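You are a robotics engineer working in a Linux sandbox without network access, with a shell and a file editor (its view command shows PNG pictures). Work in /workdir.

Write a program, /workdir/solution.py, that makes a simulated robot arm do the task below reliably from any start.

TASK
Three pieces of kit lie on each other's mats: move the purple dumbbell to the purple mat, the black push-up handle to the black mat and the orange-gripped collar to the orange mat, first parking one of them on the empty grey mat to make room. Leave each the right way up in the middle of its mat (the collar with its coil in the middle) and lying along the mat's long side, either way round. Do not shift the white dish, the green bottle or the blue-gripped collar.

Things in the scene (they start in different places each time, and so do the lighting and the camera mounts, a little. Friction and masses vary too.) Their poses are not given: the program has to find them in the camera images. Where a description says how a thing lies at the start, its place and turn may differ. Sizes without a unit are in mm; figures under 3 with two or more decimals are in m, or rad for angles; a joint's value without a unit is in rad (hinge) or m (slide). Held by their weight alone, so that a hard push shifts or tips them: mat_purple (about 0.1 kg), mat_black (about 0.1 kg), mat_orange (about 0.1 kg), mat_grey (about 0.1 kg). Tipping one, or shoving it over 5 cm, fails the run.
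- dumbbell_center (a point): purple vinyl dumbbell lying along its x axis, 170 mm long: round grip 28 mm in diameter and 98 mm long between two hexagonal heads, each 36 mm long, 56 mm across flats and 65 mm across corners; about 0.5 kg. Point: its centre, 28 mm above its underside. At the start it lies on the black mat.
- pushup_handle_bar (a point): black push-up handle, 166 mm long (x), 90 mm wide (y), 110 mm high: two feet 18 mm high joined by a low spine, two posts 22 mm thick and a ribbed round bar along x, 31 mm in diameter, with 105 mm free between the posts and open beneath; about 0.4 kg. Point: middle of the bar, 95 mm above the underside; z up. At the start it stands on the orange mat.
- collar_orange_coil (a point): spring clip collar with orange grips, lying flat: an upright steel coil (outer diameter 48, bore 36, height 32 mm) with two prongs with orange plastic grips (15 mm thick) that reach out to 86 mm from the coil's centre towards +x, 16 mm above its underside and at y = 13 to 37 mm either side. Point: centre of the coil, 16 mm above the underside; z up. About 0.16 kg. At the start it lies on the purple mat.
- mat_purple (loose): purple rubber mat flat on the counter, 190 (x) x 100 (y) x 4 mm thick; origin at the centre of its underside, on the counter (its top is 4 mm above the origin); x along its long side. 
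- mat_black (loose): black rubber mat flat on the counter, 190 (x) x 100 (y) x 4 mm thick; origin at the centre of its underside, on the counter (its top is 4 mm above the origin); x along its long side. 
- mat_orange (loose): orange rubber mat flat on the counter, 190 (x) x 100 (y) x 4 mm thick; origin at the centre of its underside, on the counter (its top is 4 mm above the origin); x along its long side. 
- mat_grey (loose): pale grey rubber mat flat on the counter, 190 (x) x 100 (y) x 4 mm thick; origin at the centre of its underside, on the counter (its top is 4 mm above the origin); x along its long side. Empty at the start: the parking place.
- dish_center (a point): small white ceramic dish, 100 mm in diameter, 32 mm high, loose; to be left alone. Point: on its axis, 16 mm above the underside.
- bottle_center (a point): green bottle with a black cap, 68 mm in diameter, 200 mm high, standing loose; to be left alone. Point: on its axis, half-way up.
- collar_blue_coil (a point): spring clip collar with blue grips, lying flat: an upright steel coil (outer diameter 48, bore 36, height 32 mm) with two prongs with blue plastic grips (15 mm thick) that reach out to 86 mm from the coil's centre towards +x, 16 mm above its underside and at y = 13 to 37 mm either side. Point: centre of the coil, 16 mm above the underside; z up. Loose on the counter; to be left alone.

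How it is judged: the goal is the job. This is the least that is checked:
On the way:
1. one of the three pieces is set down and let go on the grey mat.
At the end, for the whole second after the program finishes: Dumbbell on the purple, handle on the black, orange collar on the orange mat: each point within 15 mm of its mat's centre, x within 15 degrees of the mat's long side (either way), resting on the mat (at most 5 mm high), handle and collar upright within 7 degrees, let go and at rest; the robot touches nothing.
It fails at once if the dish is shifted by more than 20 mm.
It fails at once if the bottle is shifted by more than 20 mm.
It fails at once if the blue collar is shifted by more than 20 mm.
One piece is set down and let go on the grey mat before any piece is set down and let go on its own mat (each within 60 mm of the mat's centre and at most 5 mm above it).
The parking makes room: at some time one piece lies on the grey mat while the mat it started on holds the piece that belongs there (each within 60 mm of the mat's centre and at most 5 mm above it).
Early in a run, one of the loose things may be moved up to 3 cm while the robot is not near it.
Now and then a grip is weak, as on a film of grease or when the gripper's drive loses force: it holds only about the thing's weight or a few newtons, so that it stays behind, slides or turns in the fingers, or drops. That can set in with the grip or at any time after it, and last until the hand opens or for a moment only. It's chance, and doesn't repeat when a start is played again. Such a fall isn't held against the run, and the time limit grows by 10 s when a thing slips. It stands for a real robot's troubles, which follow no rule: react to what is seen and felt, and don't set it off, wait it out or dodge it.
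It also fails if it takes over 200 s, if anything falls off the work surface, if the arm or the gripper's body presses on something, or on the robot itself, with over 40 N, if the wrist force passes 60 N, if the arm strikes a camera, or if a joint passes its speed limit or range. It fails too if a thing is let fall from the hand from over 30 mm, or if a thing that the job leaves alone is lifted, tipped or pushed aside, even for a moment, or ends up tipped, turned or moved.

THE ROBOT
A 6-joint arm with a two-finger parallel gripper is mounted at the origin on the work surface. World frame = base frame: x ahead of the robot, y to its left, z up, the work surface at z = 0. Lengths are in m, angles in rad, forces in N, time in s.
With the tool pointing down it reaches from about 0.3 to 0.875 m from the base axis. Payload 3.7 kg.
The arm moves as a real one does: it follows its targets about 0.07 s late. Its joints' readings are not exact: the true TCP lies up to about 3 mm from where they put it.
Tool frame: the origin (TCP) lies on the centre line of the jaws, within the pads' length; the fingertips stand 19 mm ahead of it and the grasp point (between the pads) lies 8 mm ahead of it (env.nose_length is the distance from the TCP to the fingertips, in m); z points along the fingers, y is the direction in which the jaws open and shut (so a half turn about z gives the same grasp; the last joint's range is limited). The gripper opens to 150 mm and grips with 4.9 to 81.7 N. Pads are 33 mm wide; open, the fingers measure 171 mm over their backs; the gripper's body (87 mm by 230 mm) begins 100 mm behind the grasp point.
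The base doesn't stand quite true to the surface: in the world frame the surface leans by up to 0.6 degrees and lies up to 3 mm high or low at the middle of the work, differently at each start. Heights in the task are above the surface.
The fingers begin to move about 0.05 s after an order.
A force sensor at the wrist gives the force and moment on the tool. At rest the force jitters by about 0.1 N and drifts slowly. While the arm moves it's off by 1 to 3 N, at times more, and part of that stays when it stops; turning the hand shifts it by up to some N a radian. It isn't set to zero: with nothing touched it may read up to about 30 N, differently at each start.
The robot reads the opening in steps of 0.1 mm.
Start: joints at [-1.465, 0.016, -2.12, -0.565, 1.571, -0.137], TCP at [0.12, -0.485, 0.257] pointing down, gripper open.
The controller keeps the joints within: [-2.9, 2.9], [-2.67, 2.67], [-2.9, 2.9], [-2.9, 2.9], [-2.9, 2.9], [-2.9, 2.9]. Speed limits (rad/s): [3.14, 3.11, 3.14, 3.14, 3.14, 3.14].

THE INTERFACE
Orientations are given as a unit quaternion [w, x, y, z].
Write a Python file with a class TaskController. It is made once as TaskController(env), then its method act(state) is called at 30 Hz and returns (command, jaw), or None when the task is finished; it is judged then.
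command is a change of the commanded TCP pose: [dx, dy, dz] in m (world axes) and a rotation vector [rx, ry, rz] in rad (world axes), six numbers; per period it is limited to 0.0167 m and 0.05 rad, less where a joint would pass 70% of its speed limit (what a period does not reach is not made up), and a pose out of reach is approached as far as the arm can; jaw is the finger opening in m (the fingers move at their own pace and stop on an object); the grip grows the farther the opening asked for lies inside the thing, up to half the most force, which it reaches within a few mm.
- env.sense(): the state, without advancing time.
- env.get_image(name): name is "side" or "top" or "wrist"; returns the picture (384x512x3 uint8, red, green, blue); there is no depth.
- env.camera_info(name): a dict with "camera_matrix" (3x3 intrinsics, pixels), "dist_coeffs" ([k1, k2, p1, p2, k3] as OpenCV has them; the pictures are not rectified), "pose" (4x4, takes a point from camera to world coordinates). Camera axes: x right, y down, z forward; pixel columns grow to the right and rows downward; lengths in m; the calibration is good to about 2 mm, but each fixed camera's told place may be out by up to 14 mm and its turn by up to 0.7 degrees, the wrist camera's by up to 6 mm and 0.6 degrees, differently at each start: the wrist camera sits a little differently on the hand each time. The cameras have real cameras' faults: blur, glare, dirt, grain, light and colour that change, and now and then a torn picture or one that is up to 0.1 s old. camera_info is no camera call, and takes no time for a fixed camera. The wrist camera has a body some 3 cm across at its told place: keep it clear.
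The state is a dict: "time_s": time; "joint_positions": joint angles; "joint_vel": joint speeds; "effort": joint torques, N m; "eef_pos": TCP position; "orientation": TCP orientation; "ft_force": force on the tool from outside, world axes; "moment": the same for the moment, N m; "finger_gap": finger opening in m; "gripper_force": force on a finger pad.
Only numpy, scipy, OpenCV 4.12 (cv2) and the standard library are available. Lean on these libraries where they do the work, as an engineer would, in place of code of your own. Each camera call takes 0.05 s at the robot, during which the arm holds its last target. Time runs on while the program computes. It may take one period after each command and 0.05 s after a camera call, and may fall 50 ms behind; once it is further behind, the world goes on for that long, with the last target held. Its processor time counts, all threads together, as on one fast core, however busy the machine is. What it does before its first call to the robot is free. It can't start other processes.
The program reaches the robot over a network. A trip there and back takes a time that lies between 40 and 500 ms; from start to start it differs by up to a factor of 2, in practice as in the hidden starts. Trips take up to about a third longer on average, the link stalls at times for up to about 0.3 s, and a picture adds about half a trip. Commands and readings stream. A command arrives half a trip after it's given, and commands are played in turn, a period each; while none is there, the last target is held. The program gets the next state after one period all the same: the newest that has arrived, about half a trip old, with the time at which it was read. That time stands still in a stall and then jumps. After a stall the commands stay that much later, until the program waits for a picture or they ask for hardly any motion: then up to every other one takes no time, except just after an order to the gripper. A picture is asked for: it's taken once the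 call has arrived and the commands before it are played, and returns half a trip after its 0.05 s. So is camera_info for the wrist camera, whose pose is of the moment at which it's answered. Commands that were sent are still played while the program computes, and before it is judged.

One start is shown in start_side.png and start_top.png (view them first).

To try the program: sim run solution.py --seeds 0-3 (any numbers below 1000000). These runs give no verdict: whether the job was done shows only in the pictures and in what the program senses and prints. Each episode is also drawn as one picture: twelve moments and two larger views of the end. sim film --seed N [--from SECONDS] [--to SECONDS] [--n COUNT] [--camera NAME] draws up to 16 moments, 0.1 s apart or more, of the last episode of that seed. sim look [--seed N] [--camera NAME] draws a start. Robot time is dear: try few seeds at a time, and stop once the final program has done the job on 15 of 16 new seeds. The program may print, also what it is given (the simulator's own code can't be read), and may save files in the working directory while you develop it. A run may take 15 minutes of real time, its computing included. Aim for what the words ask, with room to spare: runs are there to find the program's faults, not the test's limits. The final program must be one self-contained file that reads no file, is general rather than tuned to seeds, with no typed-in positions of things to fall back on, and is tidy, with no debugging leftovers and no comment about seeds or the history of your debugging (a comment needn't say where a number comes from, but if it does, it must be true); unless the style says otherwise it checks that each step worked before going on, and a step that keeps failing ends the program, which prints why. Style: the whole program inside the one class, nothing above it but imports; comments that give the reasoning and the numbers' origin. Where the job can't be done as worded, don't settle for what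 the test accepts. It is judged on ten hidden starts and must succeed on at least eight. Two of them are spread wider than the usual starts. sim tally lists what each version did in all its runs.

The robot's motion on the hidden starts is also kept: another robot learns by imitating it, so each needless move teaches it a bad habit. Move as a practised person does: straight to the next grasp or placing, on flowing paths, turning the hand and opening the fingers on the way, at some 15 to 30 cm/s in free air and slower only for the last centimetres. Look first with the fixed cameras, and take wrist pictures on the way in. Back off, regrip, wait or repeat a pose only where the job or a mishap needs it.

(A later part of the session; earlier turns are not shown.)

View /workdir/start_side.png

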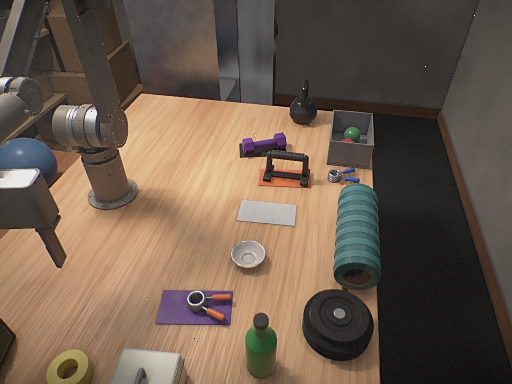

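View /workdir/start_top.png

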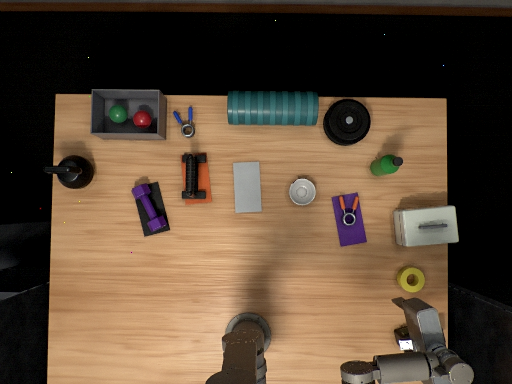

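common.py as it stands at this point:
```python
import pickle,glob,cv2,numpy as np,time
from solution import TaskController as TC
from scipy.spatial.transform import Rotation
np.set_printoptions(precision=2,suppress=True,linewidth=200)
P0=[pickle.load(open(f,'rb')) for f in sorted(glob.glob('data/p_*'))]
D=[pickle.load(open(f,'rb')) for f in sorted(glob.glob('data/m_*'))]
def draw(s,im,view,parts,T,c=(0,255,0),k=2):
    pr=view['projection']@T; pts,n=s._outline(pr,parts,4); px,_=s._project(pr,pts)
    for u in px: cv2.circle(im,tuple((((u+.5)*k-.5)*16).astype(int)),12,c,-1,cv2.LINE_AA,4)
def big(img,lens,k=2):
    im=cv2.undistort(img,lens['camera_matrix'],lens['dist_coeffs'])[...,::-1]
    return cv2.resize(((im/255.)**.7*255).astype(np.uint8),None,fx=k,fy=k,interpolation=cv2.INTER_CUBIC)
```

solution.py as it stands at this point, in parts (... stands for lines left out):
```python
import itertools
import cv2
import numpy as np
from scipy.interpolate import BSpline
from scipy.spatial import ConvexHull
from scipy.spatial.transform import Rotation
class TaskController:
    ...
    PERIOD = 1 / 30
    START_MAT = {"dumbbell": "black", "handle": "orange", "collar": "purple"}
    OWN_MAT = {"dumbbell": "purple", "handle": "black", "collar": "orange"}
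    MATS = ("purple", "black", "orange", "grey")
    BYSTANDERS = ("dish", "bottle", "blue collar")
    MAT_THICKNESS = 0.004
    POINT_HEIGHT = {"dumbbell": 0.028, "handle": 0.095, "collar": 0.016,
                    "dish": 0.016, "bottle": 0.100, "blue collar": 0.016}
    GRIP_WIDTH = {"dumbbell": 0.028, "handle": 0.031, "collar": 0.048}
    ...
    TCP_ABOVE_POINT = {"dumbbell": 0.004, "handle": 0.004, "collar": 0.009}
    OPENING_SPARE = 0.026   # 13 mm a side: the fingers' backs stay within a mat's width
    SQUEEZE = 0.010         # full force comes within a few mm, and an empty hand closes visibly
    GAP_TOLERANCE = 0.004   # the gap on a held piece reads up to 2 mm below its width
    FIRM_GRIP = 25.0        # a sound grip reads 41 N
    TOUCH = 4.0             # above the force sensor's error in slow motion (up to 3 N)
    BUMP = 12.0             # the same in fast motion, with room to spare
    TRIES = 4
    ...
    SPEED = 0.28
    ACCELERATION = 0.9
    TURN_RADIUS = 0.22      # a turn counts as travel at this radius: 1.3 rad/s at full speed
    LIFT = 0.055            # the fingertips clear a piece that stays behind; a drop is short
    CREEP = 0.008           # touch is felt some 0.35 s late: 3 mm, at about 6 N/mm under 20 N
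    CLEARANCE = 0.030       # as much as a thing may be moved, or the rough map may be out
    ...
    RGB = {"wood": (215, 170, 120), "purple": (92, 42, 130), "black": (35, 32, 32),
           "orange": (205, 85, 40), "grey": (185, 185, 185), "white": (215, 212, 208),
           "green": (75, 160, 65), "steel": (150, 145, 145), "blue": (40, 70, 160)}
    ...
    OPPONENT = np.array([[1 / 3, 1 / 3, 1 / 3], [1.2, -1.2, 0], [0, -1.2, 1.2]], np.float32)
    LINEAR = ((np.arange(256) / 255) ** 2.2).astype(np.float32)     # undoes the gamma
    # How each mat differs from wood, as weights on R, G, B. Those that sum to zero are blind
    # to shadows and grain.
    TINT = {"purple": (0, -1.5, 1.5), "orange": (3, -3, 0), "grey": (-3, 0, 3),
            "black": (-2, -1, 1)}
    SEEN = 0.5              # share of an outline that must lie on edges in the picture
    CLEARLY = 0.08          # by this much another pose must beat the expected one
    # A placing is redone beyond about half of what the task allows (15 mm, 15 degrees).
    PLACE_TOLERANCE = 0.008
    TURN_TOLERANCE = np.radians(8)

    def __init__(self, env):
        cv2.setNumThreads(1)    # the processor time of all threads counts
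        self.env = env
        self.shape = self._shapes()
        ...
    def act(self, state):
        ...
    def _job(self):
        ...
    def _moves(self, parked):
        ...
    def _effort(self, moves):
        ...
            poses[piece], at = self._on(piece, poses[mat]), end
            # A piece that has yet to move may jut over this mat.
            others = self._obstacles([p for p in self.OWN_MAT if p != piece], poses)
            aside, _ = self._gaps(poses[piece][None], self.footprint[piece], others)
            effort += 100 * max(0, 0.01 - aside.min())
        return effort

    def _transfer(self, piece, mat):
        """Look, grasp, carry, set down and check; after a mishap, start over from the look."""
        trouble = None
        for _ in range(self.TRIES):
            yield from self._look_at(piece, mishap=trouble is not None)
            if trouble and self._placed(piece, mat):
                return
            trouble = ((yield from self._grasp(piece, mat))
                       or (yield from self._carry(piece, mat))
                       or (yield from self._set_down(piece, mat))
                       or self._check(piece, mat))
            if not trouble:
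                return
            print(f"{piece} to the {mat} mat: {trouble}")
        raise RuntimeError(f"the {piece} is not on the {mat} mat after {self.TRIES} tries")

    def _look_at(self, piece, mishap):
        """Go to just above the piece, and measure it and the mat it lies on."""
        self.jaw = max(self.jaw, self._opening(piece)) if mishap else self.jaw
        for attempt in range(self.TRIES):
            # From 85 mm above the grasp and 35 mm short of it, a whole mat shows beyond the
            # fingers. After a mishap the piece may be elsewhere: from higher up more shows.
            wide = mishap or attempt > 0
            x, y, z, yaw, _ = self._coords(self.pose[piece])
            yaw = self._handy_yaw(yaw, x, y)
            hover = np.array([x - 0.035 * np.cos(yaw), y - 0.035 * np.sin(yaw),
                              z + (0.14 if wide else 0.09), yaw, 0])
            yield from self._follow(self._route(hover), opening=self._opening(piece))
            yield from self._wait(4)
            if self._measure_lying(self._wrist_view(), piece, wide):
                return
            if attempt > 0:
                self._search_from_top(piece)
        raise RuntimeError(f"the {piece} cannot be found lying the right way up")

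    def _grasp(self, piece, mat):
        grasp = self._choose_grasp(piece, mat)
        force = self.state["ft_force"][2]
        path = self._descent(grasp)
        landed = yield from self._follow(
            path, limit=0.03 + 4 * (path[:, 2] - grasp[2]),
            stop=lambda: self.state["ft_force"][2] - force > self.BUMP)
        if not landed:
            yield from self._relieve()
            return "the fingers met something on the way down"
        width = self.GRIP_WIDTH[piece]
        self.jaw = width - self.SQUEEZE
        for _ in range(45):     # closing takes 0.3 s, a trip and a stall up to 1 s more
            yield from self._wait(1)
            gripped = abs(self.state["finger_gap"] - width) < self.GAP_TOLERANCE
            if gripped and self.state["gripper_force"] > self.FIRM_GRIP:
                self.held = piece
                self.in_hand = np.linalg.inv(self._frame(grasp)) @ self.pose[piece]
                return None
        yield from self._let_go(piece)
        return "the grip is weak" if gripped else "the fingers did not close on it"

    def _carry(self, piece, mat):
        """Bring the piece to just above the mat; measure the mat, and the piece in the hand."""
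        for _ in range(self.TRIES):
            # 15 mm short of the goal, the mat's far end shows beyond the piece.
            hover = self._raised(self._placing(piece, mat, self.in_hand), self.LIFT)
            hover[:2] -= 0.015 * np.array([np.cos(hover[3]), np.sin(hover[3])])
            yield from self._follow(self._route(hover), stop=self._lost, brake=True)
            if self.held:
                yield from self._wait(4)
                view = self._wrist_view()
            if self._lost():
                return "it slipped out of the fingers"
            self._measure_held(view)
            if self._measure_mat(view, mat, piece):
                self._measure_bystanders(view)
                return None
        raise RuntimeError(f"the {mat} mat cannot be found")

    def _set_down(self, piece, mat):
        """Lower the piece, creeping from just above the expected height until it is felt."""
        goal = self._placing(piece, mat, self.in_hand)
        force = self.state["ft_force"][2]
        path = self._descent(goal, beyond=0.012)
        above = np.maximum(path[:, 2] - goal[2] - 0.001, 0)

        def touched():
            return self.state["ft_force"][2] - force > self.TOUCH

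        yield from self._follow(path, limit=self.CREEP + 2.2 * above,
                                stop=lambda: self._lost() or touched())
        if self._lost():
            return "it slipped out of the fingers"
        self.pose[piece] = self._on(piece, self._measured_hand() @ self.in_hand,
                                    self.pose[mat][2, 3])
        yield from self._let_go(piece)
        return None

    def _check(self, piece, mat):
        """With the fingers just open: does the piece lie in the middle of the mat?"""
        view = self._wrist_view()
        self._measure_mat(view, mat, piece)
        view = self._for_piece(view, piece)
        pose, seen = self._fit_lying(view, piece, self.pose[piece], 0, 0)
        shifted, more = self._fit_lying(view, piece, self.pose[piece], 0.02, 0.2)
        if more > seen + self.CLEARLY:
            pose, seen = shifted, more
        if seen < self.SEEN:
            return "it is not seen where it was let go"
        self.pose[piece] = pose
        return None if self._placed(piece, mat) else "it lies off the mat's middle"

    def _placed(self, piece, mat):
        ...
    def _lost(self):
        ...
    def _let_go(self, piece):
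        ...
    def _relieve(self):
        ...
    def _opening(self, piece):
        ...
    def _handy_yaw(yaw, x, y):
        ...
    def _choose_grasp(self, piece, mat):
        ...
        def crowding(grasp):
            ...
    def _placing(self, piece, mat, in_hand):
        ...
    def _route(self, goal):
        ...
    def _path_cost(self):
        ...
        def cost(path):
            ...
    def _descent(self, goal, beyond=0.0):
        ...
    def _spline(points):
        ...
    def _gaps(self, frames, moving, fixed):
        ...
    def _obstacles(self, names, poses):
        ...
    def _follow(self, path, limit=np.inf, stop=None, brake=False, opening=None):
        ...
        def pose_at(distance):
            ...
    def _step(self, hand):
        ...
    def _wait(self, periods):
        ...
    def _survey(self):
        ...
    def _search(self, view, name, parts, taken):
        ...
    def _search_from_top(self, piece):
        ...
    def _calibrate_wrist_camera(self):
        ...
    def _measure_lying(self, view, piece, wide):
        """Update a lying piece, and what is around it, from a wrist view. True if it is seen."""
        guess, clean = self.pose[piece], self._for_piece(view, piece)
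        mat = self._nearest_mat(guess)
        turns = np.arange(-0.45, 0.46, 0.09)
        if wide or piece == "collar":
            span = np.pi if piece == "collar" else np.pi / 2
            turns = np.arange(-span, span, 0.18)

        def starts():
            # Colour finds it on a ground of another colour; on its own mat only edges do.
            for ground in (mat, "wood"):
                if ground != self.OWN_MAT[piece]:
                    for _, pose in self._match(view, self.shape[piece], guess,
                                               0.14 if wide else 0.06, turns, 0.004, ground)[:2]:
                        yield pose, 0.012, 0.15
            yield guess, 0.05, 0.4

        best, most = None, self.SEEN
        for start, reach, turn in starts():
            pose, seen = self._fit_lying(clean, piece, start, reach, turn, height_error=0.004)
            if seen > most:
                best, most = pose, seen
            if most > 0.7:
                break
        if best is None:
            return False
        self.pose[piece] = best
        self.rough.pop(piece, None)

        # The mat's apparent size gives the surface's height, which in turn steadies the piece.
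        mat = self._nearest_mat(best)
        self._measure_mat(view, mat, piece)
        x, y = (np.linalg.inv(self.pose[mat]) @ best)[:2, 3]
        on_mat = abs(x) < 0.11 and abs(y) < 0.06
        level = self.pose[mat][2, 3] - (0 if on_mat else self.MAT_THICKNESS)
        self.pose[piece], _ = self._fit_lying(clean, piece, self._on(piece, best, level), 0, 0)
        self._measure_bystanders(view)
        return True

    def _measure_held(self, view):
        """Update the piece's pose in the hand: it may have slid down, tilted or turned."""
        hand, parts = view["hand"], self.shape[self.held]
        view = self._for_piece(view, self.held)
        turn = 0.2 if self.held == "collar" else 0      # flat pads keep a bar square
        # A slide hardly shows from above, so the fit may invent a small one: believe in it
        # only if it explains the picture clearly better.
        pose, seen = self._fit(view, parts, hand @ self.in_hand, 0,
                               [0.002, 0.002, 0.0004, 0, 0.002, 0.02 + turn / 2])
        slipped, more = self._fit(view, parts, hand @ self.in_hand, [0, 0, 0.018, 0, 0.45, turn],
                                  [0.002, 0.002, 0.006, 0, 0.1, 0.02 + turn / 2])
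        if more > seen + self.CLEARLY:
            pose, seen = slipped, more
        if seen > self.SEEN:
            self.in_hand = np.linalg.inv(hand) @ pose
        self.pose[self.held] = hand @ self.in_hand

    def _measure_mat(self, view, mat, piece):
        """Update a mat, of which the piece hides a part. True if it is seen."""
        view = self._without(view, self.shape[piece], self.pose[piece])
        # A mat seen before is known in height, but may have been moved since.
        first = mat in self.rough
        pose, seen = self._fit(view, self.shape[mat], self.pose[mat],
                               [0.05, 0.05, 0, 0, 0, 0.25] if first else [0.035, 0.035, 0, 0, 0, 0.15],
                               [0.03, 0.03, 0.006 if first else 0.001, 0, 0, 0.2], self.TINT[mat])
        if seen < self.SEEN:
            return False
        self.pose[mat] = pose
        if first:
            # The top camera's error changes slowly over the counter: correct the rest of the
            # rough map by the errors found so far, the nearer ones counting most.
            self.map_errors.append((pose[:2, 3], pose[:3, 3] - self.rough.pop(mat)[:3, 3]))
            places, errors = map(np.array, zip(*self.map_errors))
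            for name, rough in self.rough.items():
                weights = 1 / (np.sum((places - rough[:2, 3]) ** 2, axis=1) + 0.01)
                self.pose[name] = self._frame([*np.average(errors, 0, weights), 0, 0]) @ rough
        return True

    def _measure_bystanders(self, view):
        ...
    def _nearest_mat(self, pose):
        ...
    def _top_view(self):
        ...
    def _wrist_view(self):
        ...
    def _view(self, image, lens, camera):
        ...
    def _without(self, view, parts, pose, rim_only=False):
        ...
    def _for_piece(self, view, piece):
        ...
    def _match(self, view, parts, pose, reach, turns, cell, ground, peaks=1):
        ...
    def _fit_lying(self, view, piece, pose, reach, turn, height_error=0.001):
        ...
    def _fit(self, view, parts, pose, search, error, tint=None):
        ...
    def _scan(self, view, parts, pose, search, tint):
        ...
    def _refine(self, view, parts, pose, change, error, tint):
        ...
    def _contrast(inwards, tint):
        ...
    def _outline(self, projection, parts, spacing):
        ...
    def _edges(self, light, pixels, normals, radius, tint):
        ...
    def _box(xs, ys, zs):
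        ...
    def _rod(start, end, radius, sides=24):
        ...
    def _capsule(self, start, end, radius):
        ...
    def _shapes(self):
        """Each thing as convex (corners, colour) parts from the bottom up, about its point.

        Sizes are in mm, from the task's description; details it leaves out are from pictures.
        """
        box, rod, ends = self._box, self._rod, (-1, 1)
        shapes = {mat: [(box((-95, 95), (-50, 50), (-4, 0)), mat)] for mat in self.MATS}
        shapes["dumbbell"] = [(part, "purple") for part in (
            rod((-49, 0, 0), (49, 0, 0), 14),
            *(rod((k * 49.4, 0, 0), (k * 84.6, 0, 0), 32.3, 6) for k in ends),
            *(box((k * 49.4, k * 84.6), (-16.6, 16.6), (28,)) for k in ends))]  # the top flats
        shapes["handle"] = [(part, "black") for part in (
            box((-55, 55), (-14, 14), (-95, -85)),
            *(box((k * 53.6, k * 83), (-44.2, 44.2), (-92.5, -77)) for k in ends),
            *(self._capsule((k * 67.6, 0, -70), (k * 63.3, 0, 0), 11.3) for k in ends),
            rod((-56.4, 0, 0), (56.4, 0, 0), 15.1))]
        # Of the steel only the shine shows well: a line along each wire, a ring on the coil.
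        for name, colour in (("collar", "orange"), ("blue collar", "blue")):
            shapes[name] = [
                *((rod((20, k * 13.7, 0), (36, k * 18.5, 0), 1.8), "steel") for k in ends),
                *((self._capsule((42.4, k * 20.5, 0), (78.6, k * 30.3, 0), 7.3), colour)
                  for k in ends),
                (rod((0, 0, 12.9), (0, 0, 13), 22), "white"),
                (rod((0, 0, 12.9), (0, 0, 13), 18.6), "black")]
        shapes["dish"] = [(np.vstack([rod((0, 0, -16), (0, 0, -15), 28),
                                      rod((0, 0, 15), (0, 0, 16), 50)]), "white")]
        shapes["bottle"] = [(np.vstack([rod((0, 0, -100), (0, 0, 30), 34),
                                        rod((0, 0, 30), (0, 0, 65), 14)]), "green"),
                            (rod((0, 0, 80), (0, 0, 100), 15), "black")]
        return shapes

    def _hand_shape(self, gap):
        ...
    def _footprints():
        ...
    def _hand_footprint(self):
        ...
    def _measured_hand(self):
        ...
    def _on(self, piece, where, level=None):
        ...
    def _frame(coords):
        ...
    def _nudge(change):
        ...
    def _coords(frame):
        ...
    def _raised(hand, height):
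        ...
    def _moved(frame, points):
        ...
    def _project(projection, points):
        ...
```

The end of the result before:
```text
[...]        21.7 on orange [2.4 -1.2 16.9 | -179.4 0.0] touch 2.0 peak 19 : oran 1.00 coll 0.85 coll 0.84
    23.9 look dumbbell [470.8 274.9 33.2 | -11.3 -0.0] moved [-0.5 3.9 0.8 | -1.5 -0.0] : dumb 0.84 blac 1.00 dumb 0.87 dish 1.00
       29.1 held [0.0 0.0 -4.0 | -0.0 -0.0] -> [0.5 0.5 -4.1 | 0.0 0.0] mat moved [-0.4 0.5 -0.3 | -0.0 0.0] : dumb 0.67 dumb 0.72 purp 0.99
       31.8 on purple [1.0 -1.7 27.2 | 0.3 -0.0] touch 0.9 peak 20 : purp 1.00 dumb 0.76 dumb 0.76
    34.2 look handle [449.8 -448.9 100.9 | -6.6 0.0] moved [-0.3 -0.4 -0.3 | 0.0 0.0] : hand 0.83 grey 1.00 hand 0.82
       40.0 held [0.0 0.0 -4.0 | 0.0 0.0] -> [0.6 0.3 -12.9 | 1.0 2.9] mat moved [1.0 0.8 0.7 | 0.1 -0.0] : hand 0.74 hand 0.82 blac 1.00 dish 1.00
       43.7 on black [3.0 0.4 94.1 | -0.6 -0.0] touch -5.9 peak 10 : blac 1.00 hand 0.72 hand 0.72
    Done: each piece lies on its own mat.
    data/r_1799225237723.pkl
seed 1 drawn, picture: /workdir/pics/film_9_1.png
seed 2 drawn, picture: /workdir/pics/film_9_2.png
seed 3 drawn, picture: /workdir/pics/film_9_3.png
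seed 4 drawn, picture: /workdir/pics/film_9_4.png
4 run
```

```bash
cd /workdir; cat > t_r.py <<'E'
from common import *
s=TC(None); A=[];B=[]
class Env:
    def get_image(e,n): return e.r['img']
    def sense(e): return e.r['st']
s.env=Env()
for f in sorted(glob.glob('data/r_*')):
    d=pickle.load(open(f,'rb'))
    for i,r in enumerate(d['rec'][2:]):
        names=[x[0] for x in r['fits']]
        if 'handle' in names and 'black' in names and (r['tag']=='check' or i==7 and 'snap' not in r):
            s.env.r=r; s.lens=r['info']; s.mount=d['mount']; s.pose=d['pose']; s.hand=np.zeros(5); v=s._for_piece(s._wrist_view(),'handle')
            L=np.log(v['light']+.01); g=np.hypot(cv2.Sobel(L,-1,1,0),cv2.Sobel(L,-1,0,1)).sum(2)/8
            g=np.nan_to_num(g/(g+.25)); g=cv2.GaussianBlur(cv2.morphologyEx(g,cv2.MORPH_CLOSE,np.ones((9,9))),(0,0),1.5)
            A.append(np.vstack([big(r['img'],s.lens,1)[:340,130:340],np.dstack([np.clip(g*350,0,255).astype(np.uint8)]*3)[:340,130:340]]))
        if 'snap' in r and r['tag']=='carry' and 'collar' in names:
            b=big(r['img'],r['info'],2); f=[x for x in r['fits'] if x[0]=='collar']
            for x,c in zip(f,((0,255,0),(0,0,255))): draw(s,b,dict(projection=x[4]),s.shape['collar'],x[2],c)
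            B.append(b[300:700,290:640])
cv2.imwrite('z.png',np.hstack(A)); cv2.imwrite('z2.png',np.vstack([np.hstack(B[:3]),np.hstack(B[3:6])]))
E
python3 t_r.py
```

View /workdir/z.png

View /workdir/z2.png

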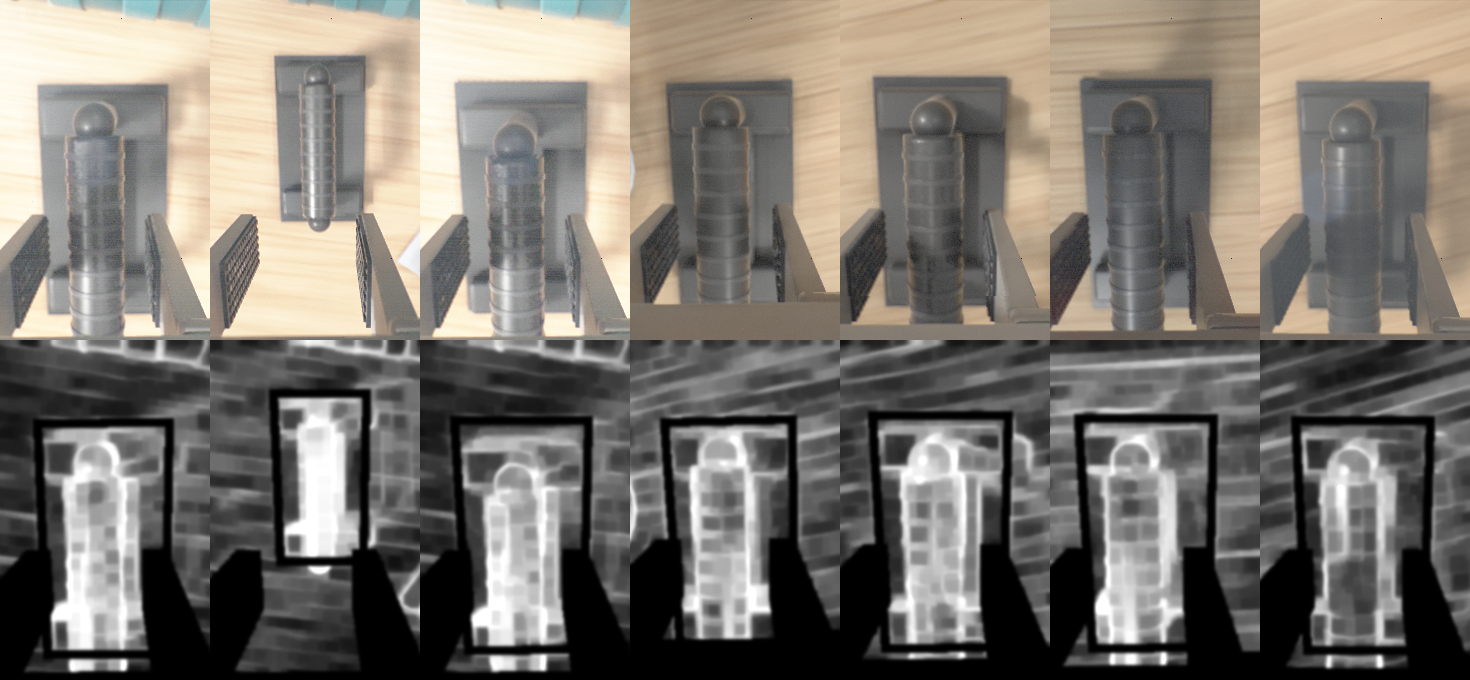

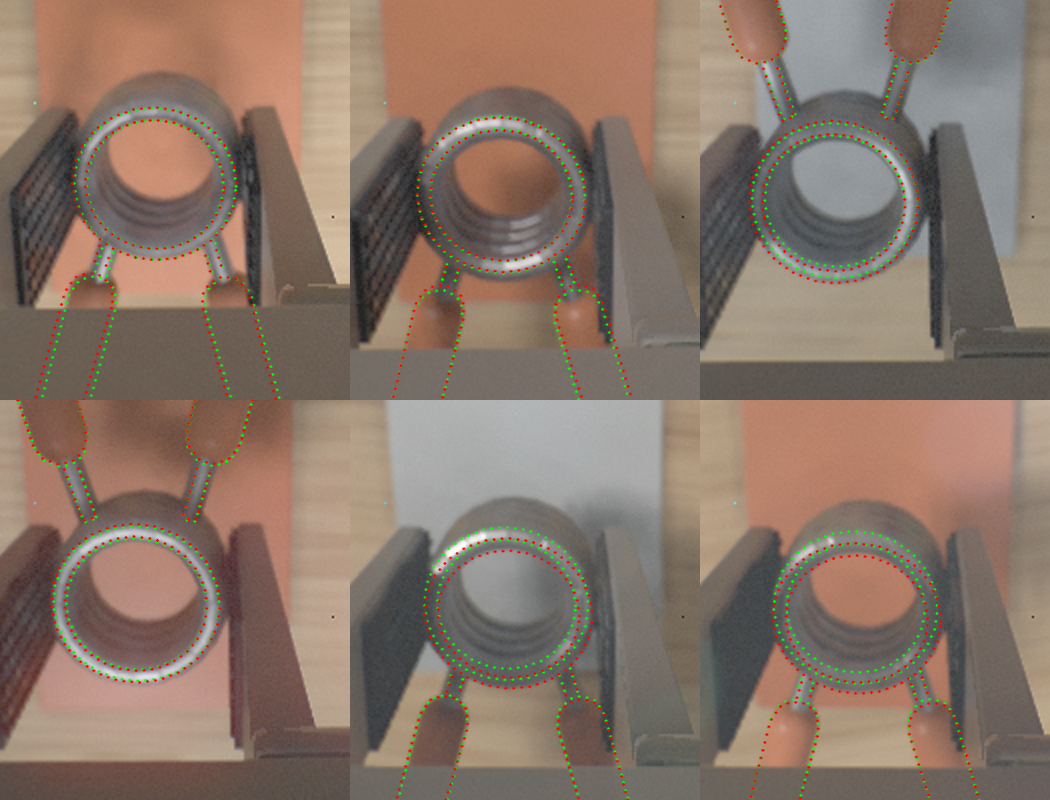

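```bash
cd /workdir; cat > bench.py <<'E'
from common import *
class Env:
    def get_image(e,n): return e.r['img']
    def sense(e): return e.r['st']
def load(s):
    s.env=Env(); data={p:[] for p in s.OWN_MAT}
    for f in sorted(glob.glob('data/r_*')):
        d=pickle.load(open(f,'rb')); prev=None
        for i,r in enumerate(d['rec']):
            if 'snap' not in r or r['cam']!='wrist' or not r.get('tag') or not r['fits']: continue
            s.env.r=r
            for k,v in r['snap'].items(): setattr(s,k,v)
            p=r['args'][0]; v=s._wrist_view(); F=[x for x in r['fits'] if x[0]==p]
            if not F: continue
            own=s.OWN_MAT[p]; M=[x for x in r['fits'] if x[0]==own]
            if M: s.pose[own]=M[-1][2]
            T=F[-1][2] if r['tag']=='look' else F[0][1]
            if r['tag']=='carry': exp=s.in_hand
            if r['tag']=='check': T=s._on(p,v['hand']@exp,s.pose[r['args'][1]][2,3]); 
            data[p].append(dict(v=s._for_piece(v,p),T=T,tag=r['tag'],own=bool(M),img=r['img'],lens=s.lens,f=f[-10:-4],i=i))
    return data
E
cat > t_s2.py <<'E'
from bench import *
s=TC(None); data=load(s); box,rod,caps,ends=s._box,s._rod,s._capsule,(-1,1)
def collarA(g): return [*((rod((20,k*13.7,0),(36,k*18.5,0),g[0]),'steel') for k in ends),*((caps((42.4,k*20.5,0),(78.6,k*30.3,0),7.3),'orange') for k in ends),(rod((0,0,g[1]),(0,0,g[2]),g[3]),'steel'),(rod((0,0,g[5]-.1),(0,0,g[5]),g[4]),'black')]
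def handle(g):
    return [(p,'black') for p in(box((-55,55),(-g[0],g[0]),(-95,g[10])),*(box((k*g[1],k*g[2]),(-g[3],g[3]),(min(-95+g[8],-77.1),-77)) for k in ends),*(caps((k*g[4],0,g[9]),(k*g[5],0,0),g[11]) for k in ends),rod((-g[6],0,0),(g[6],0,0),g[7]))]
def dumb(g):
    return [(p,'purple') for p in(rod((-49,0,0),(49,0,0),g[0]),*(rod((k*g[1],0,0),(k*g[2],0,0),g[3],6) for k in ends),*(box((k*g[1],k*g[2]),(-g[4],g[4]),(28,)) for k in ends))]
def c(T): x=s._coords(T); return np.r_[x[:3]*1e3,np.degrees(x[3:])]
for p,f,g in (('collar',collarA,[1.8,12.9,13,22,18.6,13]),('collar',collarA,[2.2,-13,13,23.5,18.3,13]),('handle',handle,[14,53.6,83,44.2,67.6,63.3,56.4,15.1,2.5,-70,-85,11.3]),('handle',handle,[14,54,82,44,64,63.5,56.4,15.6,17,-2,-80,11.3]),('dumbbell',dumb,[14,49.4,84.6,32.3,16.6])):
    g=np.array(g,float); R=data[p]
    def score(g):
        parts=f(g); tot=0
        for r in R:
            pr=r['v']['projection']@r['U']; pts,n=s._outline(pr,parts,3); px,_=s._project(pr,pts); o,st=s._edges(r['v']['light'],px,n,4,None); ok=np.isfinite(o)
            tot+=np.mean(st[ok]*np.exp(-.5*(o[ok]/1.)**2))
        return tot/len(R)
    for it in range(4):
        seen=[]
        for r in R: r['U'],se=s._fit(r['v'],f(g),r['T'],0,[.001,.001,.001,0,0,.03]); seen.append(se)
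        if it in(0,3): print(p,g,'%.3f'%score(g),np.array(seen))
        if it<3:
          for i in range(len(g)):
            cs=[g+np.eye(len(g))[i]*k for k in(0,-.4,.4,-1,1,-3,3)]; g=cs[np.argmax([score(x) for x in cs])]
    H=np.array([c(np.linalg.inv(r['T'])@s._fit(r['v'],f(g),r['T'],[0,0,.018,0,.45,.2*(p=='collar')],[.002,.002,.006,0,.1,.02+.1*(p=='collar')])[0]) for r in R if r['tag']=='carry']); print(' held dz',H[:,2],'pitch',H[:,4])
    H=np.array([c(np.linalg.inv(r['T'])@s._fit(r['v'],f(g),r['T'],[.02,.02,0,0,0,.2],[.03,.03,.001,0,0,.2])[0]) for r in R if r['tag']=='check']); print(' check dx',H[:,0],'dy',H[:,1],'yaw',H[:,3])
E
time python3 t_s2.py
```

```text
collar [ 1.8 12.9 13.  22.  18.6 13. ] 0.501 [0.92 0.68 0.83 0.89 0.75 0.82 0.9  0.73 0.89 0.97 0.64 0.44 0.93 0.56 0.53 0.87 0.7  0.65]
collar [-1.2 12.9 13.  22.  19.  12.6] 0.517 [0.92 0.76 0.85 0.89 0.84 0.86 0.92 0.8  0.87 0.96 0.83 0.49 0.9  0.59 0.49 0.88 0.79 0.66]
 held dz [ 1.99  0.45 -2.09  2.32  8.62  4.66] pitch [-1.36  2.29 -0.52  0.37  0.47  4.48]
 check dx [-1.04 -1.18  1.12  0.89 -0.85  0.5 ] dy [ 0.25 -1.9   0.46  2.4  -1.6  -2.38] yaw [-0.53  0.03 -0.73  0.03 -0.15 -2.41]
collar [  2.2 -13.   13.   23.5  18.3  13. ] 0.422 [0.69 0.55 0.6  0.67 0.61 0.55 0.7  0.76 0.71 0.74 0.74 0.6  0.77 0.62 0.49 0.66 0.76 0.55]
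collar [  1.  -15.4  10.   23.1  21.7  14.4] 0.481 [0.84 0.54 0.72 0.8  0.85 0.74 0.9  0.84 0.79 0.88 0.81 0.49 0.81 0.6  0.53 0.79 0.86 0.69]
 held dz [ 2.59 -2.15 -3.56  1.48  4.71  5.79] pitch [ 7.37  0.44 -1.68 -1.52  4.2   4.49]
 check dx [-1.49 -2.11  1.93  1.78 -1.76 -2.02] dy [ 0.34 -1.64  0.16  2.1  -1.18 -0.31] yaw [-0.67 -0.33 -0.49  0.27 -0.46 -0.17]
handle [ 14.   53.6  83.   44.2  67.6  63.3  56.4  15.1   2.5 -70.  -85.   11.3] 0.449 [0.82 0.73 0.85 0.83 0.74 0.62 0.77 0.77 0.53 0.83 0.6  0.49 0.81 0.88 0.65 0.54]
handle [ 11.   53.6  82.6  44.2  68.   64.3  57.8  15.1   3.5 -70.4 -85.   11.3] 0.478 [0.86 0.81 0.86 0.89 0.72 0.68 0.78 0.79 0.52 0.87 0.74 0.55 0.82 0.88 0.65 0.59]
 held dz [ 2.38 -9.64 -3.56 -0.16 -1.94] pitch [ 0.1   1.72  0.56  0.02 -0.71]
 check dx [1.22 3.3  2.48 3.37 5.08] dy [-2.01  1.23 -1.98 -0.48  0.4 ] yaw [-0.3   0.07 -0.27 -0.51 -0.29]
handle [ 14.   54.   82.   44.   64.   63.5  56.4  15.6  17.   -2.  -80.   11.3] 0.459 [0.77 0.86 0.88 0.78 0.69 0.6  0.84 0.74 0.71 0.83 0.69 0.57 0.66 0.78 0.64 0.61]
handle [ 11.   53.   82.   44.   63.   63.5  57.4  15.6  16.4  -2.  -80.   11.3] 0.483 [0.81 0.95 0.95 0.88 0.72 0.58 0.81 0.74 0.7  0.85 0.85 0.59 0.69 0.79 0.66 0.55]
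 held dz [ 1.59 -5.46 -6.12 -0.15 -0.68] pitch [-0.19  0.15  0.37 -0.07 -0.5 ]
 check dx [ 1.77  3.79 -0.86  4.56  4.98] dy [-1.86 -0.61 -1.37 -0.49  0.66] yaw [-0.34 -0.93 -0.03 -0.47 -0.47]
dumbbell [14.  49.4 84.6 32.3 16.6] 0.479 [0.88 0.67 0.77 0.81 0.79 0.71 0.79 0.93 0.81 0.87 0.89 0.62 0.89 0.74 0.7 ]
dumbbell [14.  49.4 84.6 32.3 16.6] 0.479 [0.88 0.67 0.77 0.81 0.79 0.71 0.79 0.93 0.81 0.87 0.89 0.62 0.89 0.74 0.7 ]
 held dz [-5.87 -3.28  2.18 -0.98 -1.55] pitch [-3.16 -0.85 -0.37 -0.26 -1.59]
 check dx [1.17 2.22 1.41 0.87 0.78] dy [-0.21  0.06 -0.3  -2.08 -0.35] yaw [ 0.36 -0.    0.01  0.09  0.15]

real	0m17.893s
user	0m18.203s
sys	0m0.272s
```

```bash
cd /workdir; python3 - <<'E'
s=open('solution.py').read()
def between(a,b,new):
    global s
    i=s.index(a); j=s.index(b,i); s=s[:i]+new+s[j:]
def rep(a,b):
    global s
    assert s.count(a)==1,(a,s.count(a)); s=s.replace(a,b)
rep("box((-55, 55), (-14, 14), (-95, -85))","box((-55, 55), (-11, 11), (-95, -85))")
rep("(k * 53.6, k * 83), (-44.2, 44.2), (-92.5, -77)","(k * 53.6, k * 82.6), (-44.2, 44.2), (-91.5, -77)")
rep("(k * 67.6, 0, -70), (k * 63.3, 0, 0), 11.3","(k * 68, 0, -70), (k * 64, 0, 0), 11.3")
rep("rod((-56.4, 0, 0), (56.4, 0, 0), 15.1)","rod((-57.5, 0, 0), (57.5, 0, 0), 15.2)")
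rep("(36, k * 18.5, 0), 1.8)","(36, k * 18.5, 0), 1.5)")
rep("(0, 0, 13), 18.6)","(0, 0, 13), 18.9)")
between("        # A slide hardly shows","    def _measure_mat",'''        pose, seen = self._fit(view, parts, hand @ self.in_hand, [0, 0, 0, 0, 0, turn],
                               [0.002, 0.002, 0, 0, 0, 0.02 + turn / 2])
        slipped, more = self._fit(view, parts, hand @ self.in_hand, [0, 0, 0.018, 0, 0.45, turn],
                                  [0.002, 0.002, 0.006, 0, 0.1, 0.02 + turn / 2])
        # From above, a slide shows only to about 5 mm and a tilt to 5 degrees. Smaller ones are
        # left to the sense of touch, and nothing slides upwards.
        _, _, rise, _, tilt = self._coords(np.linalg.inv(pose) @ slipped)
        if more > max(seen + self.CLEARLY, self.SEEN) and (rise < -0.007 or abs(tilt) > 0.14):
            pose, seen = self._frame([0, 0, -max(rise, 0), 0, 0]) @ slipped, more
        if seen > self.SEEN:
            self.in_hand = np.linalg.inv(hand) @ pose
        self.pose[self.held] = hand @ self.in_hand

''')
between("    def _transfer(","    def _look_at(",'''    def _transfer(self, piece, mat):
        """Look, grasp, carry, set down and check. Each step returns its trouble, if any."""
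        trouble = None
        for _ in range(self.TRIES):
            # If the piece lies measured between the open fingers, it is gripped again at once.
            if trouble not in (self.WEAK, self.ASKEW):
                yield from self._look_at(piece, mishap=trouble is not None)
                if trouble and self._placed(piece, mat):
                    return
            trouble = ((yield from self._grasp(piece, mat))
                       or (yield from self._carry(piece, mat))
                       or (yield from self._set_down(piece, mat))
                       or self._check(piece, mat))
            if not trouble:
                return
            print(f"{piece} to the {mat} mat: {trouble}")
        raise RuntimeError(f"the {piece} is not on the {mat} mat after {self.TRIES} tries")

''')
rep('''"the grip is weak" if gripped''','self.WEAK if gripped')
rep('''else "it lies off the mat's middle"''','else self.ASKEW')
s=s.replace('return "it slipped out of the fingers"','return self.SLIPPED')
rep('''    TRIES = 4
''','''    TRIES = 5
    WEAK = "the grip is weak"
    SLIPPED = "it slipped out of the fingers"
    ASKEW = "it lies off the mat's middle"
''')
rep('''        if seen < self.SEEN:
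            return "it is not''','''        if seen < self.GLIMPSED:
            return "it is not''')
rep('''    CLEARLY = 0.08 ''','''    GLIMPSED = 0.35         # the same, for a piece on the mat of its own colour or just let go
    CLEARLY = 0.08 ''')
rep('''beyond about half of what the task allows (15 mm, 15 degrees).
    PLACE_TOLERANCE = 0.008''','''beyond what the task allows (15 mm, 15 degrees) less the fit's error.
    PLACE_TOLERANCE = 0.009''')
rep("best, most = None, self.SEEN","best, most = None, self.GLIMPSED if mat == self.OWN_MAT[piece] else self.SEEN")
open('solution.py','w').write(s)
E
cat > t_path.py <<'E'
from common import *
import sys
s=TC(None); out=[]
for f in sys.argv[1:]:
    d=pickle.load(open(f,'rb')); r=d['rec'][0]; v=s._view(r['img'],r['info'],r['info']['pose'])
    im=big(r['img'],r['info'],2); L=d['log']; P=np.array([l[1]['eef_pos'] for l in L]); t=np.array([l[1]['time_s'] for l in L])
    px,_=s._project(v['projection'],P*[1,1,0])
    for a,b,l in zip(px[:-1],px[1:],L): cv2.line(im,tuple((a*2).astype(int)),tuple((b*2).astype(int)),(0,0,255) if l[0]=='carry' else (255,0,0),2)
    g=np.full((480,900,3),255,np.uint8); tt=np.arange(0,t[-1],.05); Q=np.array([np.interp(tt,t,c) for c in P.T]).T; sp=np.linalg.norm(Q[2:]-Q[:-2],axis=1)/.1
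    cv2.polylines(g,[np.c_[tt*17,230-Q[:,2]*800].astype(np.int32)],False,(0,120,0)); cv2.polylines(g,[np.c_[tt[1:-1]*17,470-sp*600].astype(np.int32)],False,(0,0,0)); cv2.line(g,(0,290),(900,290),(200,200,200)); cv2.line(g,(0,230),(900,230),(200,200,200))
    out.append(np.hstack([im[180:660,120:960],g])); print('length %.2f still %.1f of %.1f'%(sp.sum()*.05,(sp<.005).sum()*.05,t[-1]))
cv2.imwrite('z.png',np.vstack(out))
E
python3 t_path.py $(ls data/r_* | tail -4)
```

View /workdir/z.png

```text
length 4.83 still 10.0 of 44.6
length 4.74 still 12.0 of 45.3
length 5.05 still 12.1 of 46.9
length 4.91 still 9.2 of 44.7
```

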